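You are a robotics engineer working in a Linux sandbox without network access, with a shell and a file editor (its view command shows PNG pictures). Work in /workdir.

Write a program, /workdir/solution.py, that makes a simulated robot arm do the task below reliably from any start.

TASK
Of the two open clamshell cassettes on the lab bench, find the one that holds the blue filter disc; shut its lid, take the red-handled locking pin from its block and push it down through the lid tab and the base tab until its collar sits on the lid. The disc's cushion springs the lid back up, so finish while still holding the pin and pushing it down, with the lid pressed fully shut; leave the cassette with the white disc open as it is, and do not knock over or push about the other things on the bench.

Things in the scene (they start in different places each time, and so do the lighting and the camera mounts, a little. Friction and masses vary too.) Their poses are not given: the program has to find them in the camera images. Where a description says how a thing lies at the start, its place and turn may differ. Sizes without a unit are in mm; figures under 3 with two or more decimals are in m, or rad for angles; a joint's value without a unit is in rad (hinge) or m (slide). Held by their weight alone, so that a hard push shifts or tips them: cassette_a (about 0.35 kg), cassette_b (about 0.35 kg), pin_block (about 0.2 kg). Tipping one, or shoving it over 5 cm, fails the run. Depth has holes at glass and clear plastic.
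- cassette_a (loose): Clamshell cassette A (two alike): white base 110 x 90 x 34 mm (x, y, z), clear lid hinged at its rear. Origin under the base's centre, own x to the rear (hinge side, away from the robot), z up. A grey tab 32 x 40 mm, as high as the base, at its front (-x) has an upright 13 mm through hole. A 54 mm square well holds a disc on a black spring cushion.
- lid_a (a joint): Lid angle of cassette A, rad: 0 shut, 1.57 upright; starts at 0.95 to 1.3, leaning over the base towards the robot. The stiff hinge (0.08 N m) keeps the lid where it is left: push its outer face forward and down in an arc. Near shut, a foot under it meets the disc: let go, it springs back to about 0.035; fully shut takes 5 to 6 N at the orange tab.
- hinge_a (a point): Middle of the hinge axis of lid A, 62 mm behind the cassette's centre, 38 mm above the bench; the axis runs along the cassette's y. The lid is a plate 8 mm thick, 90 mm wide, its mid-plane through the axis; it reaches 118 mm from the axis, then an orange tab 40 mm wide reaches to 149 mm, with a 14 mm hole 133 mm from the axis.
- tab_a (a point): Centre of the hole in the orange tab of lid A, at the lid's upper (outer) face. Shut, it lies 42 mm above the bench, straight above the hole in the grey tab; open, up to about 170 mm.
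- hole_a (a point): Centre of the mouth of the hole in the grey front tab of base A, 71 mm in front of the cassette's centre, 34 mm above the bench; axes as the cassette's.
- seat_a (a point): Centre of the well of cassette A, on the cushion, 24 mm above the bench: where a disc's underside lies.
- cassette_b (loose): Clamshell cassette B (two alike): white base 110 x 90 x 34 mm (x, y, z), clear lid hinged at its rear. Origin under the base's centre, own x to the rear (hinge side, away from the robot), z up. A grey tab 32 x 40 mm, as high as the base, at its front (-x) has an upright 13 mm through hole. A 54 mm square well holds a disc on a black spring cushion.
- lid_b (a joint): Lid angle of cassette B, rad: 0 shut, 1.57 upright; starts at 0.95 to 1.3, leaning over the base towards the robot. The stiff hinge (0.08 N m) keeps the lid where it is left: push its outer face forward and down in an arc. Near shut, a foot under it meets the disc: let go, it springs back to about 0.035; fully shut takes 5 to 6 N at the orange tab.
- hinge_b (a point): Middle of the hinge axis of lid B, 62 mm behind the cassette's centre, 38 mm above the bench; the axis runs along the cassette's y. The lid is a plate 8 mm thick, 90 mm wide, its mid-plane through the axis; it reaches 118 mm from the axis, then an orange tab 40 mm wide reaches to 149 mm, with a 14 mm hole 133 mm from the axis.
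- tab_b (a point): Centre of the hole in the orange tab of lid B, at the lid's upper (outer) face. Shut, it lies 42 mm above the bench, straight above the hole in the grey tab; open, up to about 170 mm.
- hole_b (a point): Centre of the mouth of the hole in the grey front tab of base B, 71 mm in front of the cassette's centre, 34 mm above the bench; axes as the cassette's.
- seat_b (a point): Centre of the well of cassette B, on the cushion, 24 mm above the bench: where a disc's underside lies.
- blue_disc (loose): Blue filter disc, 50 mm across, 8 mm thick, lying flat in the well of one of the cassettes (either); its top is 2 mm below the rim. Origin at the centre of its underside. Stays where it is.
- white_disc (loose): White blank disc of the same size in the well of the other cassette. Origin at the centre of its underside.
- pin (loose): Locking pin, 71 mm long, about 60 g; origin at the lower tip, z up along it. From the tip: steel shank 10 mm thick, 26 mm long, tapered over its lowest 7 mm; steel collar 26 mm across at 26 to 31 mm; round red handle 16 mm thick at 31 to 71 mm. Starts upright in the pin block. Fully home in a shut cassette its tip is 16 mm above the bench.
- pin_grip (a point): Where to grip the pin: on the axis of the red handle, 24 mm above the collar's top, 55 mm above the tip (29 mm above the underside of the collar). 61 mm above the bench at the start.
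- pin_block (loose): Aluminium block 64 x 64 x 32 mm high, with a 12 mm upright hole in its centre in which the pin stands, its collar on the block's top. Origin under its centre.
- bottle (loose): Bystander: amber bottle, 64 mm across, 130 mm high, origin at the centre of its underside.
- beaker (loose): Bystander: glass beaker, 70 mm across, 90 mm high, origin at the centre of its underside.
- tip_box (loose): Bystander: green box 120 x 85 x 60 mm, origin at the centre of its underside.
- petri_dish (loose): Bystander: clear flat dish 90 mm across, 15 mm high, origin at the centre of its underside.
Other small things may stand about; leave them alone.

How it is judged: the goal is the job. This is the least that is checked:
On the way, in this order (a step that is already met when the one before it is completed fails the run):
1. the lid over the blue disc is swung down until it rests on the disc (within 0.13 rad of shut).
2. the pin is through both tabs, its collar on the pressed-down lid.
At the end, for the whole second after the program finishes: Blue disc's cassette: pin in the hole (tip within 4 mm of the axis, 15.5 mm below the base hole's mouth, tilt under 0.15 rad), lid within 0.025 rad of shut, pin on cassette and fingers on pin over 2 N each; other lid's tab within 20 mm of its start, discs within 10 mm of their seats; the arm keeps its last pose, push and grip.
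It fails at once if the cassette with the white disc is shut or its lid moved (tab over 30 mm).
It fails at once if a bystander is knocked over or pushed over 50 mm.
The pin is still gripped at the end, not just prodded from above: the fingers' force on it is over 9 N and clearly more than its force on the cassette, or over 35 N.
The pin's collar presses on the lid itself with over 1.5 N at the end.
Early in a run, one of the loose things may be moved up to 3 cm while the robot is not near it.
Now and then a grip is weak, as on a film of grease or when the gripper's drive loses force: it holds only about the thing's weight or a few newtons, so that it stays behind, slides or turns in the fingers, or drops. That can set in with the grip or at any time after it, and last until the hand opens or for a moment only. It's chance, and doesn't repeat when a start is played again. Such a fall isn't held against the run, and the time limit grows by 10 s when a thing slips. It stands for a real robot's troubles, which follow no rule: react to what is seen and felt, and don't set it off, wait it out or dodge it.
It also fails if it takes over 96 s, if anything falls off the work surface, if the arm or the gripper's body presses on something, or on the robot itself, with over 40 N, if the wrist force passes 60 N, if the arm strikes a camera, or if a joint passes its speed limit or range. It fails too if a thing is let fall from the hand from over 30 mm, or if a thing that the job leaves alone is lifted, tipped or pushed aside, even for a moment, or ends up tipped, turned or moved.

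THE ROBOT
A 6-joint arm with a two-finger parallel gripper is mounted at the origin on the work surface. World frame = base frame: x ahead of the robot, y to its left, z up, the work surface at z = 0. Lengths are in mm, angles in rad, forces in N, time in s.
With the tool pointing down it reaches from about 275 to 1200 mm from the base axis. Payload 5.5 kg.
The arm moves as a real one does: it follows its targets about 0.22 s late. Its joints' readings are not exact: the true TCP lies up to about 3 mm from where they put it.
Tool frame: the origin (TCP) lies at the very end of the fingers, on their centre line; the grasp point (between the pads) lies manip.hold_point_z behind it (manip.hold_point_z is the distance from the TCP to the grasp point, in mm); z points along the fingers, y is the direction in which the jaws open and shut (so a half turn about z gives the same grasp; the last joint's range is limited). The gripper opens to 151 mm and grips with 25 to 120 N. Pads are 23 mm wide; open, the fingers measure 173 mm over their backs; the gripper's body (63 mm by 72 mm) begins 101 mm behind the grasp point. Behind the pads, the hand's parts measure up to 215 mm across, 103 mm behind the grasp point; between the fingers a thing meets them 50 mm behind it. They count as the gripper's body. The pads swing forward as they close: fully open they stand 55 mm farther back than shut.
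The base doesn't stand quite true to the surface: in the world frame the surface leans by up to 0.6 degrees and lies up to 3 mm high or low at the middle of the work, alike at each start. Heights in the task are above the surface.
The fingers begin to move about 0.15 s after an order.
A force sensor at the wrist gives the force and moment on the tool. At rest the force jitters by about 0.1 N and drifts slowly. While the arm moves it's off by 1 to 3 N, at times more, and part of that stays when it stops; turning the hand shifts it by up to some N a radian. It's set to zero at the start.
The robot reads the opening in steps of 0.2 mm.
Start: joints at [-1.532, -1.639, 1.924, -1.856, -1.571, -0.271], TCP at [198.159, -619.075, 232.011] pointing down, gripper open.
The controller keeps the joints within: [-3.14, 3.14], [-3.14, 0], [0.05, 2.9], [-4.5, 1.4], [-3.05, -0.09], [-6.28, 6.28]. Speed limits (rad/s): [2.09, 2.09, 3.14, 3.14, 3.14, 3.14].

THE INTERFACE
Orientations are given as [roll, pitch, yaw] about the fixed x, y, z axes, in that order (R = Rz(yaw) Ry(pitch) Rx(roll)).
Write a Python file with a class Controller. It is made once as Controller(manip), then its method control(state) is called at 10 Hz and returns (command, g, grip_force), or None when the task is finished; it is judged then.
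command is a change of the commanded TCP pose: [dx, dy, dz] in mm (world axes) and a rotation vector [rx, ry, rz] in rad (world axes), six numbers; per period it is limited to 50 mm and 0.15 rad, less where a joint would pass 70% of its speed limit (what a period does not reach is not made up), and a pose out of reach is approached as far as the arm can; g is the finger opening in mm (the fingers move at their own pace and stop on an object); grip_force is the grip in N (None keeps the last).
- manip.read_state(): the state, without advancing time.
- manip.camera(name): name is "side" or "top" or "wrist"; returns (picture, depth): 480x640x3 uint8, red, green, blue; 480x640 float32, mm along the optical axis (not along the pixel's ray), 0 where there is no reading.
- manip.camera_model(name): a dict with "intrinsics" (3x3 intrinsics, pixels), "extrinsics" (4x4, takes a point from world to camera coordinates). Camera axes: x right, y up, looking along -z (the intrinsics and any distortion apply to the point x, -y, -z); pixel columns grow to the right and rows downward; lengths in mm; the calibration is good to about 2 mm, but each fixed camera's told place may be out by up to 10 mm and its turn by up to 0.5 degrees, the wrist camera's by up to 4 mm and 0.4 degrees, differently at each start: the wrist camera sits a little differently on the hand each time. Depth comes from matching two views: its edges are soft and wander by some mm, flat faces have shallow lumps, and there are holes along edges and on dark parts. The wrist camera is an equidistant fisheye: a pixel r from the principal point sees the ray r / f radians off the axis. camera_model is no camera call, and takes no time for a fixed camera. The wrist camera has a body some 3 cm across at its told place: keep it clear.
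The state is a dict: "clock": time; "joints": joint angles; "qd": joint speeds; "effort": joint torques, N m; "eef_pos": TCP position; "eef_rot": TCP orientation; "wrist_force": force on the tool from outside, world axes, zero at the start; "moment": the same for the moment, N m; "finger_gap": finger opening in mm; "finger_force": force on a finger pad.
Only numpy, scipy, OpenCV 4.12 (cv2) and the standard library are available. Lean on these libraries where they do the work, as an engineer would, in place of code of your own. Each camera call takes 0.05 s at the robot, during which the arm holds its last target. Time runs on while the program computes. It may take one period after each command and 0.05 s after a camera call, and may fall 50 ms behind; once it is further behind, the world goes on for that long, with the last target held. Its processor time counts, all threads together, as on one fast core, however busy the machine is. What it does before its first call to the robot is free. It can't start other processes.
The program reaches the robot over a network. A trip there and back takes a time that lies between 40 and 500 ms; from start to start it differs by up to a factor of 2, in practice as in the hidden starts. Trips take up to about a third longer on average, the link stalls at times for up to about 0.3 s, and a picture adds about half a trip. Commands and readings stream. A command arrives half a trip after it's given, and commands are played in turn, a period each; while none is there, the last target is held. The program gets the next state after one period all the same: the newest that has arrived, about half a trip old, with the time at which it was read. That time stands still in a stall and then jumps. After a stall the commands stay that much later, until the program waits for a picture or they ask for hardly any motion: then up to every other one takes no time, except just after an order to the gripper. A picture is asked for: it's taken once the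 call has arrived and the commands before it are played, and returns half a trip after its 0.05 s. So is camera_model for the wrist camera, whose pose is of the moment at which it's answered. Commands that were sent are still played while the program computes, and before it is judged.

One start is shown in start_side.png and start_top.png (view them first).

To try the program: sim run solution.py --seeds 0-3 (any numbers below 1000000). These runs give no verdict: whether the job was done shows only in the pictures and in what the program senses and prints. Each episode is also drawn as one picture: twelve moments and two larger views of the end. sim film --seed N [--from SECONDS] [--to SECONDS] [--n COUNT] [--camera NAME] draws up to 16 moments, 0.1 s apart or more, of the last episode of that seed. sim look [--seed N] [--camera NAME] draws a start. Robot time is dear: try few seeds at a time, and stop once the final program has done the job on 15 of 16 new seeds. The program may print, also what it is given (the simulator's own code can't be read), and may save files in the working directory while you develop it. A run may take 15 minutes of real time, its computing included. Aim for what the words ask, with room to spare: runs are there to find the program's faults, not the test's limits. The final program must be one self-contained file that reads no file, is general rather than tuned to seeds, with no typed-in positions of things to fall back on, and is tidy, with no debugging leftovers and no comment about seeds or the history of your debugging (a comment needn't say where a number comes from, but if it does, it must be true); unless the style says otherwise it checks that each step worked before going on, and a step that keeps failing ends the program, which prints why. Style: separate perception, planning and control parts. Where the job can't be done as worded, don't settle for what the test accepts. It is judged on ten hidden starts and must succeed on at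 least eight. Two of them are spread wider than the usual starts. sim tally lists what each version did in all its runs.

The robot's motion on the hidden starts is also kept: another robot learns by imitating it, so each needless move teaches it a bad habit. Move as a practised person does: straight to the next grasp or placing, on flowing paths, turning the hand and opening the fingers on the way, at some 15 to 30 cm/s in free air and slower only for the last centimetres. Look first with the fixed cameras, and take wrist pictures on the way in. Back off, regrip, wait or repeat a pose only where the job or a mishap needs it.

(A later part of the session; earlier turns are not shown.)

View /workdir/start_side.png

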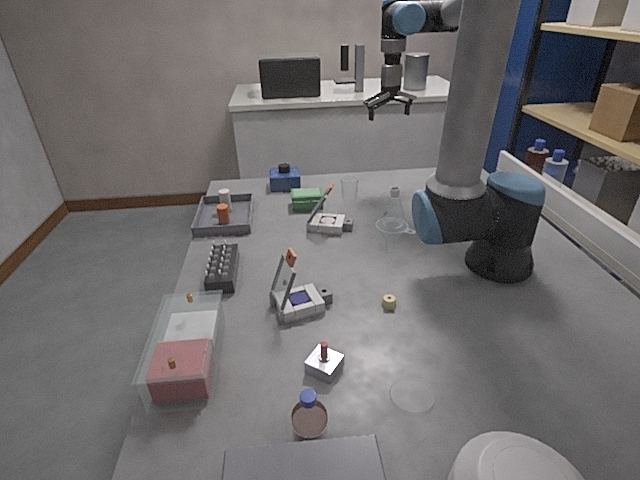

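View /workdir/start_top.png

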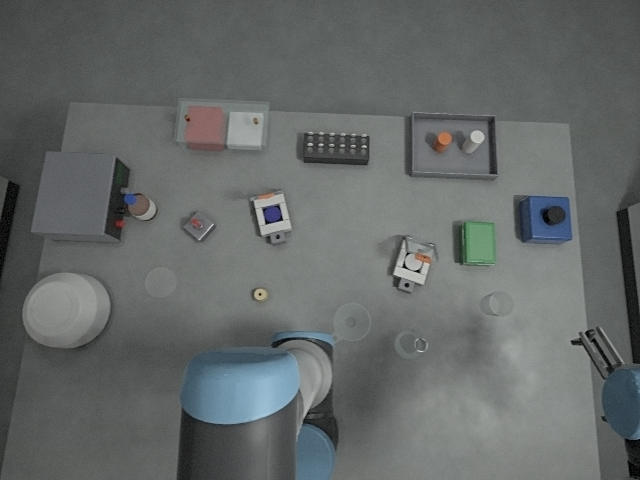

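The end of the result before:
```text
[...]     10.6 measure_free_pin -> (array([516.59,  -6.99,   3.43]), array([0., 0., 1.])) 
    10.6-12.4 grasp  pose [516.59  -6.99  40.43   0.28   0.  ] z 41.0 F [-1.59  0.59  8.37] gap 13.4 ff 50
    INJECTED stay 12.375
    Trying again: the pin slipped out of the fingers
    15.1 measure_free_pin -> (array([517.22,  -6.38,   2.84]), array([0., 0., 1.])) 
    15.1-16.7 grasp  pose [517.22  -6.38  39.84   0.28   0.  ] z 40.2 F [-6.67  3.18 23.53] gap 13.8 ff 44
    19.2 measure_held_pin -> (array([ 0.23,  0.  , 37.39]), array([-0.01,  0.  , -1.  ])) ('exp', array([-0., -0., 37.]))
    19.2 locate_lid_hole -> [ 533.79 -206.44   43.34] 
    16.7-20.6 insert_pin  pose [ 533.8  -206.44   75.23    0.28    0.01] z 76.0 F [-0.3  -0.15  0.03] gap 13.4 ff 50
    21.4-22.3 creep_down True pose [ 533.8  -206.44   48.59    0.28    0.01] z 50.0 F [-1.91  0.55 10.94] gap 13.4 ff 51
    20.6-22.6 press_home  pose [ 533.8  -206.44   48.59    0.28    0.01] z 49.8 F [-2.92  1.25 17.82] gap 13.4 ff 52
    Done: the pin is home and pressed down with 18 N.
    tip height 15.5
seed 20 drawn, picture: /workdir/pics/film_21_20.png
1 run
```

```bash
cd /workdir; cat > slid_tail.py <<'E'

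_g=Job.grasp
def gr(s,pin,goal,straight):
    if G.get('once'): return (yield from _g(s,pin,goal,straight))
    G['once']=1
    off=[0,0,20,0,0] if s.pin_start[1]>0 else [3,0,8,0,-0.3]
    yield from _g(s,pin,goal+off,straight)
    print('TRUE',s.held.tip,s.held.slant);s.held=s.standard_grip
    if off[4]: yield from s.arm.shift([0,0,35])
Job.grasp=gr
E
cat solution.py dbg_tail.py slid_tail.py > slid.py; sim run slid.py --seeds 3-4 | grep -v "^    0.0 "
```

```text
seed 3: ran (19.7 s, 0.15 s of it while the program computed)
  peaks (forces smoothed over 0.04 s; joint_speed as a share of its limit): {'wrist_N': 19.38, 'joint_speed': 0.23}
  printed:
    name 627_112 [  85.39   14.64 -219.87]
    5.2 locate_cassette -> Cassette(origin=array([616.  , -18.  ,  -0.27]), yaw=np.float64(0.03), score=0.5552189350128174, lid_angle=1.0538090812526897) 
    7.7-8.4 creep_down True pose [577.59 -19.15  42.88   0.03   0.  ] z 43.9 F [-0.2   0.41  2.48] gap 0.0 ff 1
    0.0-8.4 shut_lid  pose [577.59 -19.15  42.88   0.03   0.  ] z 43.9 F [-0.2   0.41  2.48] gap 0.0 ff 1
    10.7 measure_free_pin -> (array([625.99, 120.24,   4.14]), array([0., 0., 1.])) 
    10.7-12.4 grasp  pose [625.99 120.24  61.14   0.03   0.  ] z 61.9 F [-1.05 -0.15  8.86] gap 11.3 ff 51
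    TRUE [ 0. -0. 57.] 3.851859888774472e-34
    14.8 measure_held_pin -> (array([ 1.97,  0.  , 57.81]), array([-0.02, -0.  , -1.  ])) ('exp', array([ 0.,  0., 37.]))
    14.8 locate_lid_hole -> [543.97 -23.09  44.55] 
    12.4-16.1 insert_pin  pose [543.06 -23.12  96.89   0.03   0.02] z 97.8 F [ 0.28 -0.15 -0.15] gap 11.1 ff 51
    16.9-17.8 creep_down True pose [543.06 -23.12  70.23   0.03   0.02] z 71.7 F [-1.74  0.48 10.35] gap 11.1 ff 52
    16.1-18.1 press_home  pose [543.06 -23.12  70.23   0.03   0.02] z 71.4 F [-3.45  0.75 18.16] gap 11.1 ff 53
    Done: the pin is home and pressed down with 18 N.
    tip height 15.4
seed 4: ran (25.69 s, 0.23 s of it while the program computed)
  peaks (forces smoothed over 0.04 s; joint_speed as a share of its limit): {'wrist_N': 14.31, 'joint_speed': 0.23}
  printed:
    name 554_-170 [  84.99   14.84 -224.68]
    5.4 locate_cassette -> Cassette(origin=array([567.  , -35.5 ,  -0.83]), yaw=np.float64(-0.195), score=0.5990481972694397, lid_angle=1.1127448897161707) 
    8.1-8.7 creep_down True pose [529.3  -28.05  42.85  -0.2    0.  ] z 43.9 F [ 0.26 -0.11  2.27] gap 0.0 ff 1
    0.0-8.7 shut_lid  pose [529.3  -28.05  42.85  -0.2    0.  ] z 43.9 F [ 0.26 -0.11  2.27] gap 0.0 ff 1
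    11.0 measure_free_pin -> (array([ 559.74, -169.2 ,    3.71]), array([0., 0., 1.])) 
    11.0-13.2 grasp  pose [ 562.74 -169.2    48.71   -0.2    -0.3 ] z 49.4 F [ 0.27 -0.34  4.22] gap 12.7 ff 50
    TRUE [-16.11   0.    42.12] -0.3
    16.3 measure_held_pin -> (array([-15.46,   0.  ,  43.25]), array([ 0.28, -0.  , -0.96])) ('exp', array([ 0.,  0., 37.]))
    16.3 locate_lid_hole -> [493.29 -24.93  44.33] 
    20.2 measure_held_pin -> (array([-15.98,   0.  ,  42.88]), array([ 0.31, -0.  , -0.95])) ('exp', array([-15.46,   0.  ,  43.25]))
    20.2 locate_lid_hole -> [493.75 -25.14  44.22] 
    13.7-21.8 insert_pin  pose [495.38 -26.51  84.44  -0.7   -0.31] z 85.7 F [-0.19 -0.01 -0.03] gap 12.7 ff 50
    22.6-23.8 creep_down True pose [495.38 -26.51  57.47  -0.7   -0.31] z 58.9 F [-1.71  0.39 10.18] gap 12.7 ff 51
    21.8-24.1 press_home  pose [495.38 -26.51  57.47  -0.7   -0.31] z 58.8 F [-2.16  0.54 13.24] gap 12.7 ff 52
    Done: the pin is home and pressed down with 13 N.
    tip height 15.2
seed 3 drawn, picture: /workdir/pics/film_23_3.png
seed 4 drawn, picture: /workdir/pics/film_23_4.png
2 run
```

```bash
cd /workdir; sed -n 1,130p solution.py; echo ......; sed -n '/^# -* planning/,$p' solution.py | head -330
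```

```bash
cd /workdir; sed -n '/^class Job/,$p' solution.py; awk 'length>120' solution.py; wc -l solution.py
```

```text
"""Shut the cassette that holds the blue disc and lock it with the pin.

Lengths are in mm, angles in rad, forces in N.  The file has three parts:
perception (pictures -> poses), planning (poses -> paths) and control
(paths -> commands, with a check after every step).
"""
from dataclasses import dataclass, replace

import cv2
import numpy as np
from scipy import ndimage
from scipy.optimize import least_squares
from scipy.spatial import cKDTree
from scipy.spatial.transform import Rotation

cv2.setNumThreads(1)

PERIOD = 0.1
UP = np.array([0.0, 0.0, 1.0])
CIRCLE = np.array([(np.cos(a), np.sin(a)) for a in np.arange(24) * np.pi / 12])

# Cassette, in its own frame.
BASE_TOP = 34.0
HINGE_X, HINGE_Z = 62.0, 38.0
HOLE_X = -71.0
LID_HALF_THICKNESS = 4.0
LID_HOLE_RADIUS = 133.0
LID_DOWN_ANGLE = 0.1
LID_TOP_SHUT = 42.0

# Pin, along its axis from the tip.
PIN_COLLAR = 26.0
PIN_HANDLE = 31.0
PIN_LENGTH = 71.0
PIN_GRIP = 55.0
HANDLE_RADIUS = 8.0
COLLAR_RADIUS = 13.0
BLOCK_TOP = 32.0

# Hand, in the tool frame.
PAD_HALF_WIDTH = 11.5
FINGER_THICKNESS = 10.5
FINGER_LINK = 80.0


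class Failure(Exception):
    """A step that cannot be completed; the text says why."""


def unit(v):
    return v / np.linalg.norm(v)


def yaw_matrix(yaw):
    return Rotation.from_euler("z", yaw).as_matrix()


def heading(yaw):
    return np.array([np.cos(yaw), np.sin(yaw), 0.0])


def wrap(angle):
    return (angle + np.pi) % (2 * np.pi) - np.pi


def hand_matrix(pose):
    """Orientation of a hand pose [x, y, z, yaw, lean], or of an array of them.

    The jaws always open level.  The wrist camera is on the side that yaw points
    to, and a positive lean tips the upper end of the hand to that side.
    """
    yaw, lean = pose[..., 3], pose[..., 4]
    return Rotation.from_euler("xyz", np.stack([np.full_like(yaw, np.pi), lean, yaw], -1)).as_matrix()


def pad_setback(gap):
    """How far behind the TCP the fingertips stand at an opening."""
    return FINGER_LINK - np.sqrt(FINGER_LINK ** 2 - (gap / 2 + 0.6) ** 2)


@dataclass
class Cassette:
    origin: np.ndarray
    yaw: float
    score: float = 0.0
    lid_angle: float = np.nan

    def to_world(self, local):
        return self.origin + np.asarray(local, float) @ yaw_matrix(self.yaw).T

    def on_lid(self, radius, angle, across=0.0):
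        """Points of the lid's outer face."""
        c, s = np.cos(angle), np.sin(angle)
        x = HINGE_X - radius * c + LID_HALF_THICKNESS * s
        z = HINGE_Z + radius * s + LID_HALF_THICKNESS * c
        return self.to_world(np.stack(np.broadcast_arrays(x, across, z), -1))


@dataclass
class Pin:
    tip: np.ndarray
    axis: np.ndarray  # unit vector from the tip to the handle

    def at(self, station):
        return self.tip + np.multiply.outer(station, self.axis)

    def to_world(self, pos, rot):
        return Pin(pos + rot @ self.tip, rot @ self.axis)

    def to_tool(self, pos, rot):
        return Pin((self.tip - pos) @ rot, self.axis @ rot)

    @property
    def upright(self):
        return self.axis[2] > 0.85

    @property
    def slant(self):
        """For a pin in the tool frame: its angle to the fingers, tip towards the camera."""
        return float(np.arctan2(-self.axis[0], -self.axis[2]))


# ---------------------------------------------------------------- perception

class Lens:
    """Mapping between pixels and rays in camera axes."""

    def __init__(self, intrinsics, fisheye):
        self.focal = np.diag(intrinsics)[:2]
        self.centre = intrinsics[:2, 2]
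......
# ------------------------------------------------------------------ planning

FREE_SPEED = 280.0
ACCELERATION = 600.0
POSE_SCALE = np.array([1, 1, 1, 230, 400])  # yaw and lean count as paths of these radii
OVER_ALL = 250.0  # TCP height that clears an open lid
LYING_LEAN = 0.8
GENTLE_STOP = ((0, 40), (50, FREE_SPEED))


def hand_spheres(gap):
    """The hand and wrist as spheres [x, y, z, radius] in the tool frame; the first four are the fingers."""
    fingers = [(0, s * (gap / 2 + 3), z, 9) for z in (-9, -30) for s in (-1, 1)]
    links = [(0, s * (gap / 2 + 13), z, 20) for z in (-68, -95, -125) for s in (-1, 1)]
    body = [(0, 0, -160, 45), (0, 0, -220, 48), (0, 0, -290, 58), (0, 0, -380, 75), (85, 14, -224, 26)]
    return np.array(fingers + links + body, float)


class Obstacles:
    """What stands on the bench, as points."""

    def __init__(self, points):
        self.points = points
        self.tree = cKDTree(points)

    def without(self, centre, radius, above=-np.inf):
        near = np.linalg.norm(self.points[:, :2] - centre[:2], axis=1) < radius
        return Obstacles(self.points[~(near & (self.points[:, 2] > above))])

    def adding(self, points):
        return Obstacles(np.vstack([self.points, points]))

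    def clearance(self, poses, spheres):
        """For each hand pose, the least distance from the spheres to a thing, up to 60."""
        poses = np.atleast_2d(poses)
        centres = poses[:, None, :3] + spheres[:, :3] @ hand_matrix(poses).transpose(0, 2, 1)
        distance = self.tree.query(centres, distance_upper_bound=140)[0] - spheres[:, 3]
        return np.minimum(distance.min(1), 60)


def arc_length(points):
    return np.r_[0, np.cumsum(np.linalg.norm(np.diff(points, axis=0), axis=1))]


def resample(rows, at, new):
    return np.stack([np.interp(new, at, column) for column in rows.T], -1)


def rounded(corners, blend=120.0):
    """Points about a millimetre apart along a polyline with its corners rounded off."""
    corners = np.asarray(corners, float)
    corners = corners[np.r_[True, np.diff(arc_length(corners)) > 0.01]]
    room = np.diff(arc_length(corners)) / 2
    if len(room) > 1:
        room[[0, -1]] *= 1.9
    t = np.linspace(0, 1, 60)[:, None]
    pieces = [corners[:1]]
    for i in range(1, len(corners) - 1):
        before = corners[i] + unit(corners[i - 1] - corners[i]) * min(blend, room[i - 1])
        after = corners[i] + unit(corners[i + 1] - corners[i]) * min(blend, room[i])
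        pieces.append((1 - t) ** 2 * before + 2 * t * (1 - t) * corners[i] + t ** 2 * after)
    points = np.vstack(pieces + [corners[-1:]])
    s = arc_length(points)
    return resample(points, s, np.linspace(0, s[-1], max(int(s[-1]) + 1, 30)))


def path_through(start, corners, goal, turn_after=0.0, turn_within=1.0):
    """Hand poses along rounded corners.

    The hand begins to turn after `turn_after` mm and has turned within a share of the way.
    """
    points = rounded([start[:3], *corners, goal[:3]])
    length = max(arc_length(points)[-1], 1e-3)
    begin = min(turn_after / length, turn_within / 2)
    t = np.clip((np.linspace(0, 1, len(points)) - begin) / (turn_within - begin), 0, 1)
    return np.c_[points, start[3:] + np.outer(t * t * (3 - 2 * t), goal[3:] - start[3:])]


def timed(path, end_speeds=((0, FREE_SPEED),)):
    """One pose a period along a path; end_speeds lists (distance still to go, speed limit)."""
    scaled = path * POSE_SCALE
    ds = np.maximum(np.diff(arc_length(scaled)), 1e-6)
    direction = np.diff(scaled, axis=0) / ds[:, None]
    bend = np.r_[0, np.linalg.norm(np.diff(direction, axis=0), axis=1) / ds[1:], 0]
    bend = np.maximum(ndimage.uniform_filter1d(bend, 7), 1e-6)
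    s = arc_length(path[:, :3])
    speed = np.minimum(np.interp(s[-1] - s, *np.transpose(end_speeds)), np.sqrt(1.5 * ACCELERATION / bend))
    speed[[0, -1]] = 0
    for i in range(len(ds)):
        speed[i + 1] = min(speed[i + 1], (speed[i] ** 2 + 2 * ACCELERATION * ds[i]) ** 0.5)
    for i in reversed(range(len(ds))):
        speed[i] = min(speed[i], (speed[i + 1] ** 2 + 2 * ACCELERATION * ds[i]) ** 0.5)
    times = np.r_[0, np.cumsum(2 * ds / (speed[1:] + speed[:-1]))]
    return resample(path, times, np.linspace(0, times[-1], int(times[-1] / PERIOD) + 2)[1:])


def plan_transfer(start, goal, obstacles, spheres, rise=0.0):
    """The lowest arc to a goal that clears the obstacles; it begins by going straight up by `rise`."""
    lifted = start[:3] + rise * UP
    lowest = max(goal[2], lifted[2] + 10 * (rise > 0))
    for height in np.arange(lowest, max(lowest, OVER_ALL) + 80, 20):
        corners = [lifted, np.r_[start[:2], height], np.r_[goal[:2], height]]
        if rise == 0 and height == lowest:
            corners = []
        path = path_through(start, corners, goal, turn_after=rise)
        checked = np.vstack([path[::12], goal])
        clearance = obstacles.clearance(checked, spheres)
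        # Near its two ends the path may be about as close to things as the ends are.
        from_start, from_goal = (np.linalg.norm(checked[:, :2] - end[:2], axis=1) for end in (start, goal))
        needed = np.minimum(clearance[0] + 0.3 * from_start, clearance[-1] + 0.3 * from_goal) - 6
        if np.all((clearance >= np.minimum(needed, 25)) | (from_start < 5) | (from_goal < 5)):
            break
    return timed(path, GENTLE_STOP)


def plan_approach(start, goal, straight, end_speed, direction=UP):
    """Move to a goal, the last `straight` mm against `direction`, and the very last slowly."""
    corners = [goal[:3] + straight * direction]
    room = (start[:3] - corners[0]) @ direction
    if room > 10:
        corners.insert(0, corners[0] + 0.5 * room * direction)
    return timed(path_through(start, corners, goal, turn_within=0.45),
                 ((6, end_speed), (25, 3 * end_speed), (70, FREE_SPEED)))


def plan_lid_look(cassette):
    """A pose beside and above the open lid from which the wrist camera sees the cassette."""
    return np.r_[cassette.to_world([-20, -90, OVER_ALL]), cassette.yaw, 0.0]


def plan_lid_sweep(start, cassette):
    """Come down behind the lid and take it round its arc with the edge of the shut fingertips."""
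    radius = 112.0
    behind = PAD_HALF_WIDTH * heading(cassette.yaw)
    angle = cassette.lid_angle + 0.2
    arc = cassette.on_lid(radius, np.linspace(angle, 0.015, 14)) + behind
    entry = [arc[0] + 3.0 * behind + 55 * UP, arc[0] + 1.5 * behind + 4 * UP]
    path = path_through(start, [*entry, *arc[1:-1]], np.r_[arc[-1], cassette.yaw, 0.0], turn_within=0.3)
    return timed(path, ((6, 40), (28, 130), (radius * angle, 150), (radius * angle + 30, FREE_SPEED)))


def pose_for_pin(held, tip, yaw):
    """The hand pose that stands a held pin upright with its tip at a point."""
    pose = np.array([0, 0, 0, yaw, held.slant])
    pose[:3] = tip - hand_matrix(pose) @ held.tip
    return pose


def leans_at_base(pose):
    """Whether the wrist would come low and close to the robot's base."""
    return np.sin(pose[4]) * heading(pose[3])[:2] @ unit(pose[:2]) < -0.25


def choose_yaw(held, tip, preferred, obstacles, gap):
    """The yaw nearest to a preferred one that leaves the hand room round an upright pin."""
    turns = span(1.5, 0.25)
    poses = np.array([pose_for_pin(held, tip, preferred + turn) for turn in turns])
    room = np.minimum(obstacles.clearance(poses, hand_spheres(gap)[4:]), 25)
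    merit = room - 6 * np.abs(turns) - 100 * np.array([leans_at_base(p) for p in poses])
    return preferred + turns[merit.argmax()]


def lying_grasp(pin, lean):
    """Grasp of a lying pin, the hand leaning over the handle's end and the tip on the camera's side."""
    tcp = pin.at(50 - 8 * np.sin(lean)) + (PAD_HALF_WIDTH * np.sin(lean) - 8) * UP
    return np.r_[tcp, np.arctan2(-pin.axis[1], -pin.axis[0]), -lean]


def obstacles_round(pin, known, seen):
    """The known obstacles, but near a lying pin the points just seen, without the pin itself."""
    to_pin = cKDTree(pin.at(np.arange(0, PIN_LENGTH + 1, 4))).query(seen)[0]
    return known.without(pin.at(PIN_GRIP), 70).adding(seen[to_pin > COLLAR_RADIUS + 6])


def can_lean_over(pin, obstacles):
    """Whether a lying pin can be taken with the lean that is needed to stand it up."""
    pose = lying_grasp(pin, LYING_LEAN)
    return not leans_at_base(pose) and obstacles.clearance(pose, hand_spheres(30))[0] > 3


def plan_lay_down(pin, bench_z, obstacles):
    """The nearest free place and turn in which a lying pin can be leant over."""
    grip = pin.at(PIN_GRIP)
    options = []
    for shift in grid(span(200, 40), span(200, 40)).reshape(-1, 2):
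        place = np.r_[grip[:2] + shift, bench_z + HANDLE_RADIUS + 2]
        if not 430 < np.linalg.norm(place[:2]) < 750 or obstacles.tree.query(place)[0] < 70:
            continue
        for turn in (0.0, -0.7, 0.7, -1.4, 1.4):
            axis = heading(np.arctan2(place[1], place[0]) + turn)
            effort = np.linalg.norm(shift) + 40 * np.arccos(np.clip(axis @ pin.axis, -1, 1))
            options.append((effort, Pin(place - PIN_GRIP * axis, axis)))
    for _, option in sorted(options, key=lambda o: o[0]):
        if obstacles.clearance(lying_grasp(option, LYING_LEAN), hand_spheres(40))[0] > 25:
            return option
    raise Failure("there is no free place to turn the fallen pin")


def plan_turn_over(pin, target):
    """Poses to take a lying pin from straight above and to put it down, with the least wrist twist."""
    take, put = lying_grasp(pin, 0.0), lying_grasp(target, 0.0)
    turn = wrap(put[3] - take[3])
    midway = wrap(2 * take[3] + turn) / 2
    take[3], put[3] = midway - turn / 2, midway + turn / 2
    put[2] += 2.0
    return take, put


# ------------------------------------------------------------------- control

GRIP_FORCE = 50.0
PUSH_FORCE = 10.0
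MOST_PUSH = 28.0
LOOK_GAP = 50.0
APPROACH_GAP = 30.0
HANDLE_GAP = (6.0, 20.0)


class Mishap(Exception):
    """Something went wrong with the pin that taking it afresh can put right."""

    def __init__(self, text, pin_near=None):
        super().__init__(text)
        self.pin_near = pin_near


class Arm:
    """Turns planned poses into commands; its motions are generators of commands."""

    def __init__(self, state):
        self.state = state
        self.pose = np.r_[state["eef_pos"], state["eef_rot"][2], 0.0]
        self.gap = state["finger_gap"]
        self.force_zero = np.zeros(3)

    def measured(self):
        return np.array(self.state["eef_pos"]), Rotation.from_euler("xyz", self.state["eef_rot"]).as_matrix()

    @property
    def height(self):
        return self.state["eef_pos"][2]

    @property
    def force(self):
        return self.state["wrist_force"] - self.force_zero

    @property
    def has_pin(self):
        return HANDLE_GAP[0] < self.state["finger_gap"] < HANDLE_GAP[1]

    @property
    def grips_firmly(self):
        return self.has_pin and self.state["finger_force"] > 0.75 * GRIP_FORCE

    def step(self, pose):
        turn = Rotation.from_matrix(hand_matrix(pose) @ hand_matrix(self.pose).T).as_rotvec()
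        command = np.r_[pose[:3] - self.pose[:3], turn]
        self.pose = pose
        yield command, self.gap, GRIP_FORCE

    def lower(self, distance):
        yield from self.step(self.pose - [0, 0, distance, 0, 0])

    def hold(self, periods, until=lambda: False):
        """Stand still; True as soon as `until` holds."""
        for _ in range(periods):
            if until():
                return True
            yield from self.step(self.pose)
        return until()

    def follow(self, poses, unless=lambda: False):
        """Play a trajectory; False if it was broken off because `unless` held."""
        for pose in poses:
            if unless():
                return False
            yield from self.step(pose)
        return True

    def shift(self, offset):
        yield from self.follow(timed(path_through(self.pose, [], self.pose + np.r_[offset, 0, 0])))

    def creep_down(self, force, floor):
        """Go down until a force is felt (True) or a height is passed (False).

        The target leads the measured height only a little, which limits the
        force however late the readings come.
        """
        for lead in np.linspace(1.3, 2.6, 50):
            if self.force[2] > force:
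                return True
            if self.height < floor:
                break
            yield from self.lower(np.clip(self.pose[2] - (self.height - lead), 0, 0.6))
        return False

    def ease_off(self, force):
        """Come up a little at a time until the push is below a force."""
        for _ in range(4):
            if self.force[2] < force:
                break
            yield from self.lower(-0.8)
            yield from self.hold(6)


class Cameras:
    """Takes pictures and gives them their poses."""

    def __init__(self, manip, arm):
        self.manip, self.arm = manip, arm
        picture, _ = manip.camera("wrist")
        model = manip.camera_model("wrist")
        pose = np.linalg.inv(model["extrinsics"])
        pos, rot = arm.measured()
        self.lens = Lens(model["intrinsics"], fisheye=True)
        self.mount_rot = rot.T @ pose[:3, :3]
        self.mount_pos = calibrate_wrist(picture, arm.state["finger_gap"], self.lens, self.mount_rot,
                                         rot.T @ (pose[:3, 3] - pos))

    def fixed(self, name):
        model = self.manip.camera_model(name)
        pose = np.linalg.inv(model["extrinsics"])
        return View(*self.manip.camera(name), Lens(model["intrinsics"], fisheye=False), pose[:3, :3], pose[:3, 3])

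    def wrist(self, settle=4, tolerance=0.45):
        """Let the arm catch up with its target, take a picture, and zero the force there."""
        yield from self.arm.hold(settle)
        for _ in range(3):
            picture, depth = self.manip.camera("wrist")
            self.arm.state = self.manip.read_state()
```

```text
class Job:
    """The steps of the task, each with its check."""

    def __init__(self, manip, arm):
        self.arm = arm
        self.cameras = Cameras(manip, arm)
        self.home = arm.pose.copy()
        self.standard_grip = Pin(np.array([0, 0, PIN_GRIP - manip.hold_point_z]), -UP)
        self.held = None  # the pin in the tool frame
        self.hole = None
        self.bench_z = None  # at the hole
        self.survey()

    def run(self):
        yield from self.shut_lid()
        pin_near = self.pin_start
        for _ in range(7):
            try:
                if pin_near is None:
                    pin_near = yield from self.search_pin()
                pin = yield from self.take_pin(pin_near)
                if not self.is_in_hole(pin):
                    yield from self.insert_pin()
                yield from self.press_home()
                print("Done: the pin is home and pressed down with %.0f N." % self.arm.force[2])
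                return
            except Mishap as mishap:
                print("Trying again:", mishap)
                pin_near = mishap.pin_near
        raise Failure("the pin could not be put home in seven tries")

    def survey(self):
        """Find the cassette, the pin and the obstacles with the fixed cameras."""
        for _ in range(3):
            views = [self.cameras.fixed("top"), self.cameras.fixed("side")]
            self.cassette = first_found(find_blue_cassette(v) for v in views)
            self.pin_start = first_found(find_pin_in_block(v) for v in views)
            if self.cassette is not None and self.pin_start is not None:
                break
        else:
            raise Failure("the %s is not in sight" % ("blue disc" if self.cassette is None else "pin"))
        self.red_clutter = [p.place for v in views for p in red_patches(v)
                            if np.linalg.norm(p.place - self.pin_start) > 60]
        self.obstacles = self.without_task_parts(Obstacles(carve_obstacles(views)))

    def without_task_parts(self, obstacles):
        """Leave out the lid that is to be shut and the pin that is to be taken."""
        return (obstacles.without(self.cassette.to_world([20, 0, 0]), 90, above=LID_TOP_SHUT + 6)
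                .without(self.pin_start, 45, above=BLOCK_TOP + 6))

    def shut_lid(self):
        arm = self.arm
        arm.gap = 0.0
        for attempt in range(3):
            goal = plan_lid_look(self.cassette)
            corners = [np.r_[arm.pose[:2], goal[2]]] if attempt else []
            yield from arm.follow(timed(path_through(arm.pose, corners, goal), GENTLE_STOP))
            view = yield from self.cameras.wrist(settle=2, tolerance=3.0)
            seen = locate_cassette(view, self.cassette)
            if seen.score < 0.2 or np.isnan(seen.lid_angle):
                continue
            self.cassette = seen
            self.obstacles = self.without_task_parts(self.obstacles.adding(raised_points(view, *arm.measured())))
            if seen.lid_angle < LID_DOWN_ANGLE:
                return
            if not (yield from arm.follow(plan_lid_sweep(arm.pose, seen),
                                          unless=lambda: np.linalg.norm(arm.force) > 12)):
                continue
            if (yield from arm.creep_down(force=2.0, floor=seen.origin[2] + LID_TOP_SHUT - 4)):
                if arm.height < seen.origin[2] + LID_TOP_SHUT + 9:
                    return
        raise Failure("the lid could not be brought down onto the disc")

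    def transfer(self, goal, rise=0.0):
        """Arc over to a pose; with the pin in hand, watch that it stays there."""
        arm = self.arm
        spheres = hand_spheres(LOOK_GAP if self.held is None else 2 * HANDLE_RADIUS)
        if self.held is not None:
            spheres = np.vstack([spheres, np.c_[self.held.at([5, PIN_COLLAR]), [5, COLLAR_RADIUS]]])
        start = arm.pose
        yield from arm.follow(plan_transfer(start, goal, self.obstacles, spheres, rise),
                              unless=lambda: self.held is not None and not arm.has_pin)
        self.check_held(start)

    def check_held(self, taken_at):
        """Raise a mishap if the fingers have lost the pin."""
        if self.held is not None and not self.arm.has_pin:
            self.held = None
            left_behind = np.linalg.norm(self.arm.measured()[0] - taken_at[:3]) < 90
            raise Mishap("the pin slipped out of the fingers", taken_at[:3] if left_behind else None)

    def search_pin(self):
        """Rough place of a pin that has fallen; the arm draws aside if it is in the way."""
        arm = self.arm
        arm.gap = LOOK_GAP
        for aside in (False, True):
            if aside:
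                yield from self.transfer(np.r_[(self.home[:2] + arm.pose[:2]) / 2, OVER_ALL, self.home[3] / 2, 0.0],
                                         rise=20)
            view = yield from self.cameras.wrist(settle=5)
            place = find_stray_pin(view, self.red_clutter)
            if place is None:
                place = first_found(find_stray_pin(self.cameras.fixed(name), self.red_clutter)
                                    for name in ("top", "side"))
            if place is not None:
                return place
        raise Failure("the fallen pin is nowhere to be seen")

    def look_at_pin(self, near):
        """Go above the pin and measure it with the wrist camera."""
        arm = self.arm
        arm.gap = LOOK_GAP
        for _ in range(3):
            tip = near - PIN_GRIP * UP
            yaw = choose_yaw(self.standard_grip, tip, self.cassette.yaw, self.obstacles, LOOK_GAP)
            goal = np.r_[near[:2] - 15 * heading(yaw)[:2], max(near[2] + 65, 125), yaw, 0.0]
            yield from self.transfer(goal, rise=np.clip(goal[2] - 60 - arm.pose[2], 0, 25))
            view = yield from self.cameras.wrist()
            pin = measure_free_pin(view, near)
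            if pin is None:
                raise Mishap("the pin is not where it was expected")
            if not handle_is_hidden(view, pin):
                return pin, view
            near = pin.at(PIN_GRIP) - 15 * heading(yaw)
        raise Failure("the pin cannot be seen clearly")

    def take_pin(self, near):
        """Grip the pin so that it can be stood in the hole; returns where it was."""
        for _ in range(3):
            pin, view = yield from self.look_at_pin(near)
            if pin.upright:
                yield from self.grasp(pin, pose_for_pin(self.standard_grip, pin.tip, self.arm.pose[3]), straight=38)
                return pin
            obstacles = obstacles_round(pin, self.obstacles, raised_points(view, *self.arm.measured()))
            if can_lean_over(pin, obstacles):
                return (yield from self.take_lying_pin(pin))
            near = yield from self.turn_lying_pin(pin, view.bench_z(pin.tip), obstacles)
        raise Failure("the fallen pin cannot be brought into reach")

    def take_lying_pin(self, pin):
        """Lean over a lying pin, measure it again from there, and grip it."""
        goal = lying_grasp(pin, LYING_LEAN)
        yield from self.transfer(goal - np.r_[60 * hand_matrix(goal)[:, 2], 0, 0])
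        pin = measure_free_pin((yield from self.cameras.wrist()), pin.at(PIN_GRIP))
        if pin is None or pin.upright:
            raise Mishap("the lying pin is not where it was expected")
        goal = lying_grasp(pin, LYING_LEAN)
        goal[3] = self.arm.pose[3] + wrap(goal[3] - self.arm.pose[3])
        if abs(goal[3] - self.arm.pose[3]) > 0.6:
            raise Mishap("the lying pin has turned", pin.at(PIN_GRIP))
        yield from self.grasp(pin, goal, straight=25)
        return pin

    def turn_lying_pin(self, pin, bench_z, obstacles):
        """Lay the pin where the hand can lean over it; returns the handle's new place."""
        arm = self.arm
        target = plan_lay_down(pin, bench_z, obstacles)
        take, put = plan_turn_over(pin, target)
        if obstacles.clearance(take, hand_spheres(APPROACH_GAP))[0] < -4:
            raise Failure("the fallen pin lies too close to something to be gripped")
        yield from self.transfer(take + [0, 0, 70, 0, 0])
        yield from self.grasp(pin, take, straight=40)
        yield from self.transfer(put + [0, 0, 50, 0, 0], rise=30)
        yield from arm.follow(plan_approach(arm.pose, put, 20, 30))
        yield from arm.hold(3)
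        yield from self.release()
        return target.at(PIN_GRIP)

    def grasp(self, pin, goal, straight):
        arm = self.arm
        arm.gap = APPROACH_GAP
        path = plan_approach(arm.pose, goal, straight, 50, direction=-hand_matrix(goal)[:, 2])
        if not (yield from arm.follow(path, unless=lambda: np.linalg.norm(arm.force) > 10)):
            yield from arm.shift(-straight * hand_matrix(goal)[:, 2])
            raise Mishap("the fingers met something on the way to the pin", pin.at(PIN_GRIP))
        yield from arm.hold(2)
        for _ in range(3):
            arm.gap = 0.0
            if (yield from arm.hold(12, until=lambda: arm.grips_firmly)):
                held = pin.to_tool(goal[:3], hand_matrix(goal))
                self.held = Pin(held.tip * [1, 0, 1], unit(held.axis * [1, 0, 1]))
                return
            missed = not arm.has_pin
            yield from self.release()
            if missed:
                raise Mishap("the fingers missed the pin", pin.at(PIN_GRIP))
        raise Failure("the grip stays weak")

    def release(self):
        arm = self.arm
        self.held = None
        arm.gap = APPROACH_GAP
        yield from arm.hold(12, until=lambda: arm.state["finger_gap"] > APPROACH_GAP - 6)

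    def is_in_hole(self, pin):
        return (self.hole is not None and pin.upright and pin.tip[2] < self.hole[2] - 10
                and np.linalg.norm(pin.tip[:2] - self.hole[:2]) < 8)

    def aim_at_hole(self):
        """Carry the pin over the hole and measure both in one wrist picture."""
        arm = self.arm
        hole = self.cassette.on_lid(LID_HOLE_RADIUS, 0.035) if self.hole is None else self.hole
        rise = np.clip(hole[2] + 40 - self.held.to_world(*arm.measured()).tip[2], 0, 34)
        for back in (10, 10, 25, 40):
            yaw = choose_yaw(self.held, hole - PIN_COLLAR * UP, self.cassette.yaw, self.obstacles, 2 * HANDLE_RADIUS)
            start = arm.pose
            yield from self.transfer(pose_for_pin(self.held, hole + 42 * UP - back * heading(yaw), yaw), rise)
            rise = 0.0
            view = yield from self.cameras.wrist()
            self.check_held(start)
            held = measure_held_pin(view, *arm.measured(), self.held)
            seen = locate_lid_hole(view, self.cassette)
            if held is None or seen is None:
                continue
            self.held, hole = held, seen
            if abs(held.slant - arm.pose[4]) < 0.2:
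                self.hole, self.bench_z = seen, view.bench_z(seen)
                return
        raise Failure("the %s cannot be made out" % ("held pin" if held is None else "hole of the shut lid"))

    def insert_pin(self):
        """Bring the pin's tip through the lid's hole."""
        arm = self.arm
        for _ in range(3):
            yield from self.aim_at_hole()
            gate = pose_for_pin(self.held, self.hole - 5.5 * UP, arm.pose[3])
            yield from arm.follow(plan_approach(arm.pose, gate, 18, 30), unless=lambda: not arm.has_pin)
            yield from arm.hold(12, until=lambda: arm.height < gate[2] + 1.8 or not arm.has_pin)
            self.check_held(gate)
            # A tip that has missed the hole presses the sprung lid down and is felt by now.
            if arm.force[2] < 2.5 or not (yield from arm.creep_down(force=10.0, floor=gate[2] - 4)):
                return
            print("Trying again: the tip met the lid")
        raise Failure("the pin does not enter the hole")

    def press_home(self):
        """Push the pin down until its collar holds the lid fully shut; grip afresh if it slides."""
        arm = self.arm
        for _ in range(4):
            home = arm.pose.copy()
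            tip_now = self.held.to_world(home[:3], hand_matrix(home)).tip
            home[2] += self.bench_z + LID_TOP_SHUT - PIN_COLLAR - tip_now[2]
            tolerance = 3.5 + 1.5 * abs(home[4])
            path = timed(path_through(arm.pose, [], home - [0, 0, 0.8, 0, 0]), ((3, 20), (10, 50)))
            yield from arm.follow(path, unless=lambda: arm.force[2] > 15)
            if arm.grips_firmly:
                yield from arm.creep_down(force=PUSH_FORCE, floor=home[2] - tolerance - 0.5)
            yield from arm.hold(3)
            if arm.height > home[2] + tolerance and arm.force[2] > PUSH_FORCE:
                print("Trying again: the pin stopped short")
                yield from self.insert_pin()
                continue
            yield from arm.ease_off(MOST_PUSH)
            if arm.grips_firmly and arm.force[2] > PUSH_FORCE - 1 and abs(arm.height - home[2]) < tolerance:
                return
            seated = Pin(self.hole - PIN_COLLAR * UP, UP)
            yield from self.release()
            if abs(arm.pose[4]) > 0.2:
                raise Mishap("the grip gave way under the push", seated.at(PIN_GRIP))
            print("Trying again: the grip gave way under the push")
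            yield from self.grasp(seated, pose_for_pin(self.standard_grip, seated.tip, arm.pose[3]), straight=0)
        raise Failure("the pin cannot be pressed home")


def first_found(results):
    return next((r for r in results if r is not None), None)


class Controller:
    def __init__(self, manip):
        self.manip = manip
        self.arm = None
        self.commands = None

    def control(self, state):
        try:
            if self.arm is None:
                self.arm = Arm(state)
                self.commands = Job(self.manip, self.arm).run()
            self.arm.state = state
            return next(self.commands, None)
        except Failure as failure:
            print("Stopped:", failure)
            return None
1152 solution.py
```

```bash
cat > /tmp/e.py <<'E'
from ed import *
edit([
('HOLE_X = -71.0\n',''),
('def on_lid(self, radius, angle, across=0.0):','def on_lid(self, radius, angle):'),
('"""Points of the lid\'s outer face."""','"""Points on the centre line of the lid\'s outer face."""'),
('np.stack(np.broadcast_arrays(x, across, z), -1)','np.stack([x, np.zeros_like(x), z], -1)'),
('LID_DOWN_ANGLE = 0.1\n','LID_REST_ANGLE = 0.035\nLID_DOWN_ANGLE = 0.1\n'),
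('expected = cassette.on_lid(LID_HOLE_RADIUS, 0.035)','expected = cassette.on_lid(LID_HOLE_RADIUS, LID_REST_ANGLE)'),
('self.cassette.on_lid(LID_HOLE_RADIUS, 0.035)','self.cassette.on_lid(LID_HOLE_RADIUS, LID_REST_ANGLE)'),
('''    def ease_off(''','''    def feel_down(self, target):
        """Go down to a height, creeping wherever something is felt; stop if it does not yield.

        The lead is small enough for the sprung lid to give warning before a hard stop.
        """
        for _ in range(60):
            if self.pose[2] <= target + 0.01:
                return
            if self.force[2] > 2.5:
                yield from self.lower(min(self.pose[2] - (self.height - 1.5), 0))
                if (yield from self.creep_down(PUSH_FORCE, floor=max(self.height - 5, target))):
                    return
            yield from self.lower(np.clip(self.pose[2] - max(self.height - 6.5, target), 0, 1.7))

    def ease_off('''),
(between('    def insert_pin','    def press_home'),'''    def enter_hole(self):
        """Bring the pin's tip just inside the lid's hole."""
        arm = self.arm
        yield from self.aim_at_hole()
        goal = pose_for_pin(self.held, self.hole - 3.5 * UP, arm.pose[3])
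        yield from arm.follow(plan_approach(arm.pose, goal, 16, 35), unless=lambda: not arm.has_pin)
        self.check_held(goal)

'''),
('''                    yield from self.insert_pin()
                yield from self.press_home()''','''                    yield from self.enter_hole()
                yield from self.press_home()'''),
('yield from self.insert_pin()','yield from self.enter_hole()'),
('''            path = timed(path_through(arm.pose, [], home - [0, 0, 0.8, 0, 0]), ((3, 20), (10, 50)))
            yield from arm.follow(path, unless=lambda: arm.force[2] > 15)
''','''            yield from arm.feel_down(home[2] - 0.8)
            self.check_held(home)
'''),
('''        for _ in range(4):
            home =''','''        for _ in range(5):
            home ='''),
('arm.height > home[2] + tolerance and arm.force[2] > PUSH_FORCE:','arm.height > home[2] + tolerance and arm.force[2] > 2.5:'),
('''            if pin.upright:
''','''            if pin.upright:
                self.obstacles = self.obstacles.without(pin.tip, 25, above=pin.at(PIN_HANDLE)[2])
'''),
('hand_spheres(30))[0] > 3','hand_spheres(APPROACH_GAP))[0] > 3'),
('LOOK_GAP = 50.0\nAPPROACH_GAP = 30.0\n',''),
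('LYING_LEAN = 0.8\n','LYING_LEAN = 0.8\nLOOK_GAP = 50.0\nAPPROACH_GAP = 30.0\n'),
('GENTLE_STOP = ((0, 40), (50, FREE_SPEED))','GENTLE_STOP = ((0, 40), (50, FREE_SPEED))  # lets the arm settle soon for a picture'),
])
E
cd /tmp && python3 e.py; cd /workdir; grep -E "^(def|class) " solution.py | awk '{print $2}' | cut -d'(' -f1 | sort | uniq -d; wc solution.py
sed -i "s/'insert_pin'/'enter_hole'/; s/^_m(Arm,'creep_down')/_m(Arm,'creep_down');_m(Arm,'feel_down')/" dbg_tail.py
cat > miss_tail.py <<'E'

_a=Job.aim_at_hole
_g=Job.grasp
def gr(s,pin,goal,straight):
    yield from _g(s,pin,goal+([0,0,12,0,0] if s.pin_start[1]>0 else 0),straight)
Job.grasp=gr
def aim(s):
    yield from _a(s)
    if not G.get('once'):
        G['once']=1
        if s.pin_start[1]>0: s.held=s.standard_grip
        else: s.hole=s.hole+[0,11,0]
Job.aim_at_hole=aim
E
cat solution.py dbg_tail.py miss_tail.py > miss.py; sim run miss.py --seeds 3-4 | grep -v "^    0.0 "
```

```text
 1160  6022 51363 solution.py
seed 3: ran (25.13 s, 0.19 s of it while the program computed)
  peaks (forces smoothed over 0.04 s; joint_speed as a share of its limit): {'wrist_N': 21.29, 'joint_speed': 0.23}
  printed:
    name 627_113 [  85.39   14.64 -219.87]
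    5.2 locate_cassette -> Cassette(origin=array([616.  , -18.  ,  -0.25]), yaw=np.float64(0.045), score=0.5592886209487915, lid_angle=1.0526367589446015) 
    7.8-8.4 creep_down True pose [577.61 -19.73  43.42   0.04   0.  ] z 44.2 F [0.14 0.47 2.18] gap 0.0 ff 1
    0.0-8.4 shut_lid  pose [577.61 -19.73  43.42   0.04   0.  ] z 44.2 F [0.14 0.47 2.18] gap 0.0 ff 1
    10.6 measure_free_pin -> (array([625.88, 120.05,   4.65]), array([0., 0., 1.])) 
    10.6-12.3 grasp  pose [625.88 120.05  53.65   0.04   0.  ] z 54.4 F [-1.09 -0.17  8.62] gap 12.1 ff 51
    14.7 measure_held_pin -> (array([ 0.64,  0.  , 56.54]), array([ 0.01, -0.  , -1.  ])) ('exp', array([-0., -0., 49.]))
    14.7 locate_lid_hole -> [543.25 -22.9   44.61] 
    12.3-15.7 enter_hole  pose [543.25 -22.9   78.11   0.04   0.  ] z 99.9 F [1.14 0.1  0.31] gap 10.9 ff 55
    16.9-17.1 creep_down True pose [543.25 -22.9   70.     0.04   0.  ] z 70.1 F [-3.67  0.76 17.19] gap 10.9 ff 57
    15.7-17.1 feel_down  pose [543.25 -22.9   70.     0.04   0.  ] z 70.1 F [-3.67  0.76 17.19] gap 10.9 ff 57
    17.1-17.1 creep_down True pose [543.25 -22.9   70.     0.04   0.  ] z 70.1 F [-3.67  0.76 17.19] gap 10.9 ff 57
    Trying again: the pin stopped short
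    19.0 measure_held_pin -> (array([ 0.87,  0.  , 56.58]), array([-0., -0., -1.])) ('exp', array([ 0.,  0., 37.]))
    19.0 locate_lid_hole -> [543.84 -22.9   44.91] 
    17.4-19.7 enter_hole  pose [543.21 -22.93  98.     0.04   0.  ] z 114.3 F [0.18 0.16 0.37] gap 10.9 ff 55
    19.7-22.4 feel_down  pose [543.21 -22.93  70.18   0.04   0.  ] z 75.1 F [-0.24  0.36  1.51] gap 10.9 ff 55
    22.4-23.3 creep_down True pose [543.21 -22.93  68.92   0.04   0.  ] z 70.3 F [-1.9   0.38 10.11] gap 10.9 ff 56
    15.7-23.6 press_home  pose [543.21 -22.93  68.92   0.04   0.  ] z 70.1 F [-4.39  1.1  18.03] gap 10.9 ff 57
    Done: the pin is home and pressed down with 18 N.
    tip height 15.1
seed 4: ran (26.52 s, 0.1 s of it while the program computed)
  peaks (forces smoothed over 0.04 s; joint_speed as a share of its limit): {'wrist_N': 21.01, 'joint_speed': 0.23}
  printed:
    name 554_-170 [  84.99   14.84 -224.68]
    5.4 locate_cassette -> Cassette(origin=array([567.  , -35.5 ,  -0.83]), yaw=np.float64(-0.195), score=0.5990409255027771, lid_angle=1.1127422904733297) 
    8.0-8.6 creep_down True pose [529.3  -28.05  42.85  -0.2    0.  ] z 43.8 F [ 0.18 -0.02  2.34] gap 0.0 ff 1
    0.0-8.6 shut_lid  pose [529.3  -28.05  42.85  -0.2    0.  ] z 43.8 F [ 0.18 -0.02  2.34] gap 0.0 ff 1
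    10.9 measure_free_pin -> (array([ 559.52, -169.87,    3.83]), array([0., 0., 1.])) 
    10.9-12.7 grasp  pose [ 559.52 -169.87   40.83   -0.2     0.  ] z 41.4 F [-0.82  0.35  6.47] gap 13.4 ff 50
    15.2 measure_held_pin -> (array([-0.48,  0.  , 37.44]), array([ 0.,  0., -1.])) ('exp', array([ 0., -0., 37.]))
    15.2 locate_lid_hole -> [493.4  -25.08  44.4 ] 
    12.7-16.0 enter_hole  pose [493.7  -14.14  78.35  -0.2   -0.  ] z 105.7 F [-0.21 -0.3  -0.42] gap 13.4 ff 50
    16.6-17.8 creep_down True pose [493.7  -14.14  75.65  -0.2   -0.  ] z 77.2 F [-2.05  1.1  10.45] gap 13.4 ff 51
    16.0-17.8 feel_down  pose [493.7  -14.14  75.65  -0.2   -0.  ] z 77.2 F [-2.05  1.1  10.45] gap 13.4 ff 51
    17.8-17.8 creep_down True pose [493.7  -14.14  75.65  -0.2   -0.  ] z 77.2 F [-2.05  1.1  10.45] gap 13.4 ff 51
    Trying again: the pin stopped short
    19.7 measure_held_pin -> (array([ 0.58,  0.  , 37.79]), array([-0.02,  0.  , -1.  ])) ('exp', array([-0.48,  0.  , 37.44]))
    19.7 locate_lid_hole -> [493.09 -25.35  44.67] 
    18.1-20.6 enter_hole  pose [493.17 -25.36  78.97  -0.2    0.02] z 101.8 F [ 0.37 -0.42  0.14] gap 13.4 ff 50
    20.6-23.6 feel_down  pose [493.17 -25.36  51.18  -0.2    0.02] z 55.8 F [-0.22 -0.05  1.24] gap 13.4 ff 50
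    23.6-24.6 creep_down True pose [493.17 -25.36  50.05  -0.2    0.02] z 51.5 F [-2.49  0.68 12.64] gap 13.4 ff 51
    16.0-24.9 press_home  pose [493.17 -25.36  50.05  -0.2    0.02] z 51.3 F [-3.55  0.92 18.63] gap 13.4 ff 52
    Done: the pin is home and pressed down with 19 N.
    tip height 15.3
seed 3 drawn, picture: /workdir/pics/film_25_3.png
seed 4 drawn, picture: /workdir/pics/film_25_4.png
2 run
```

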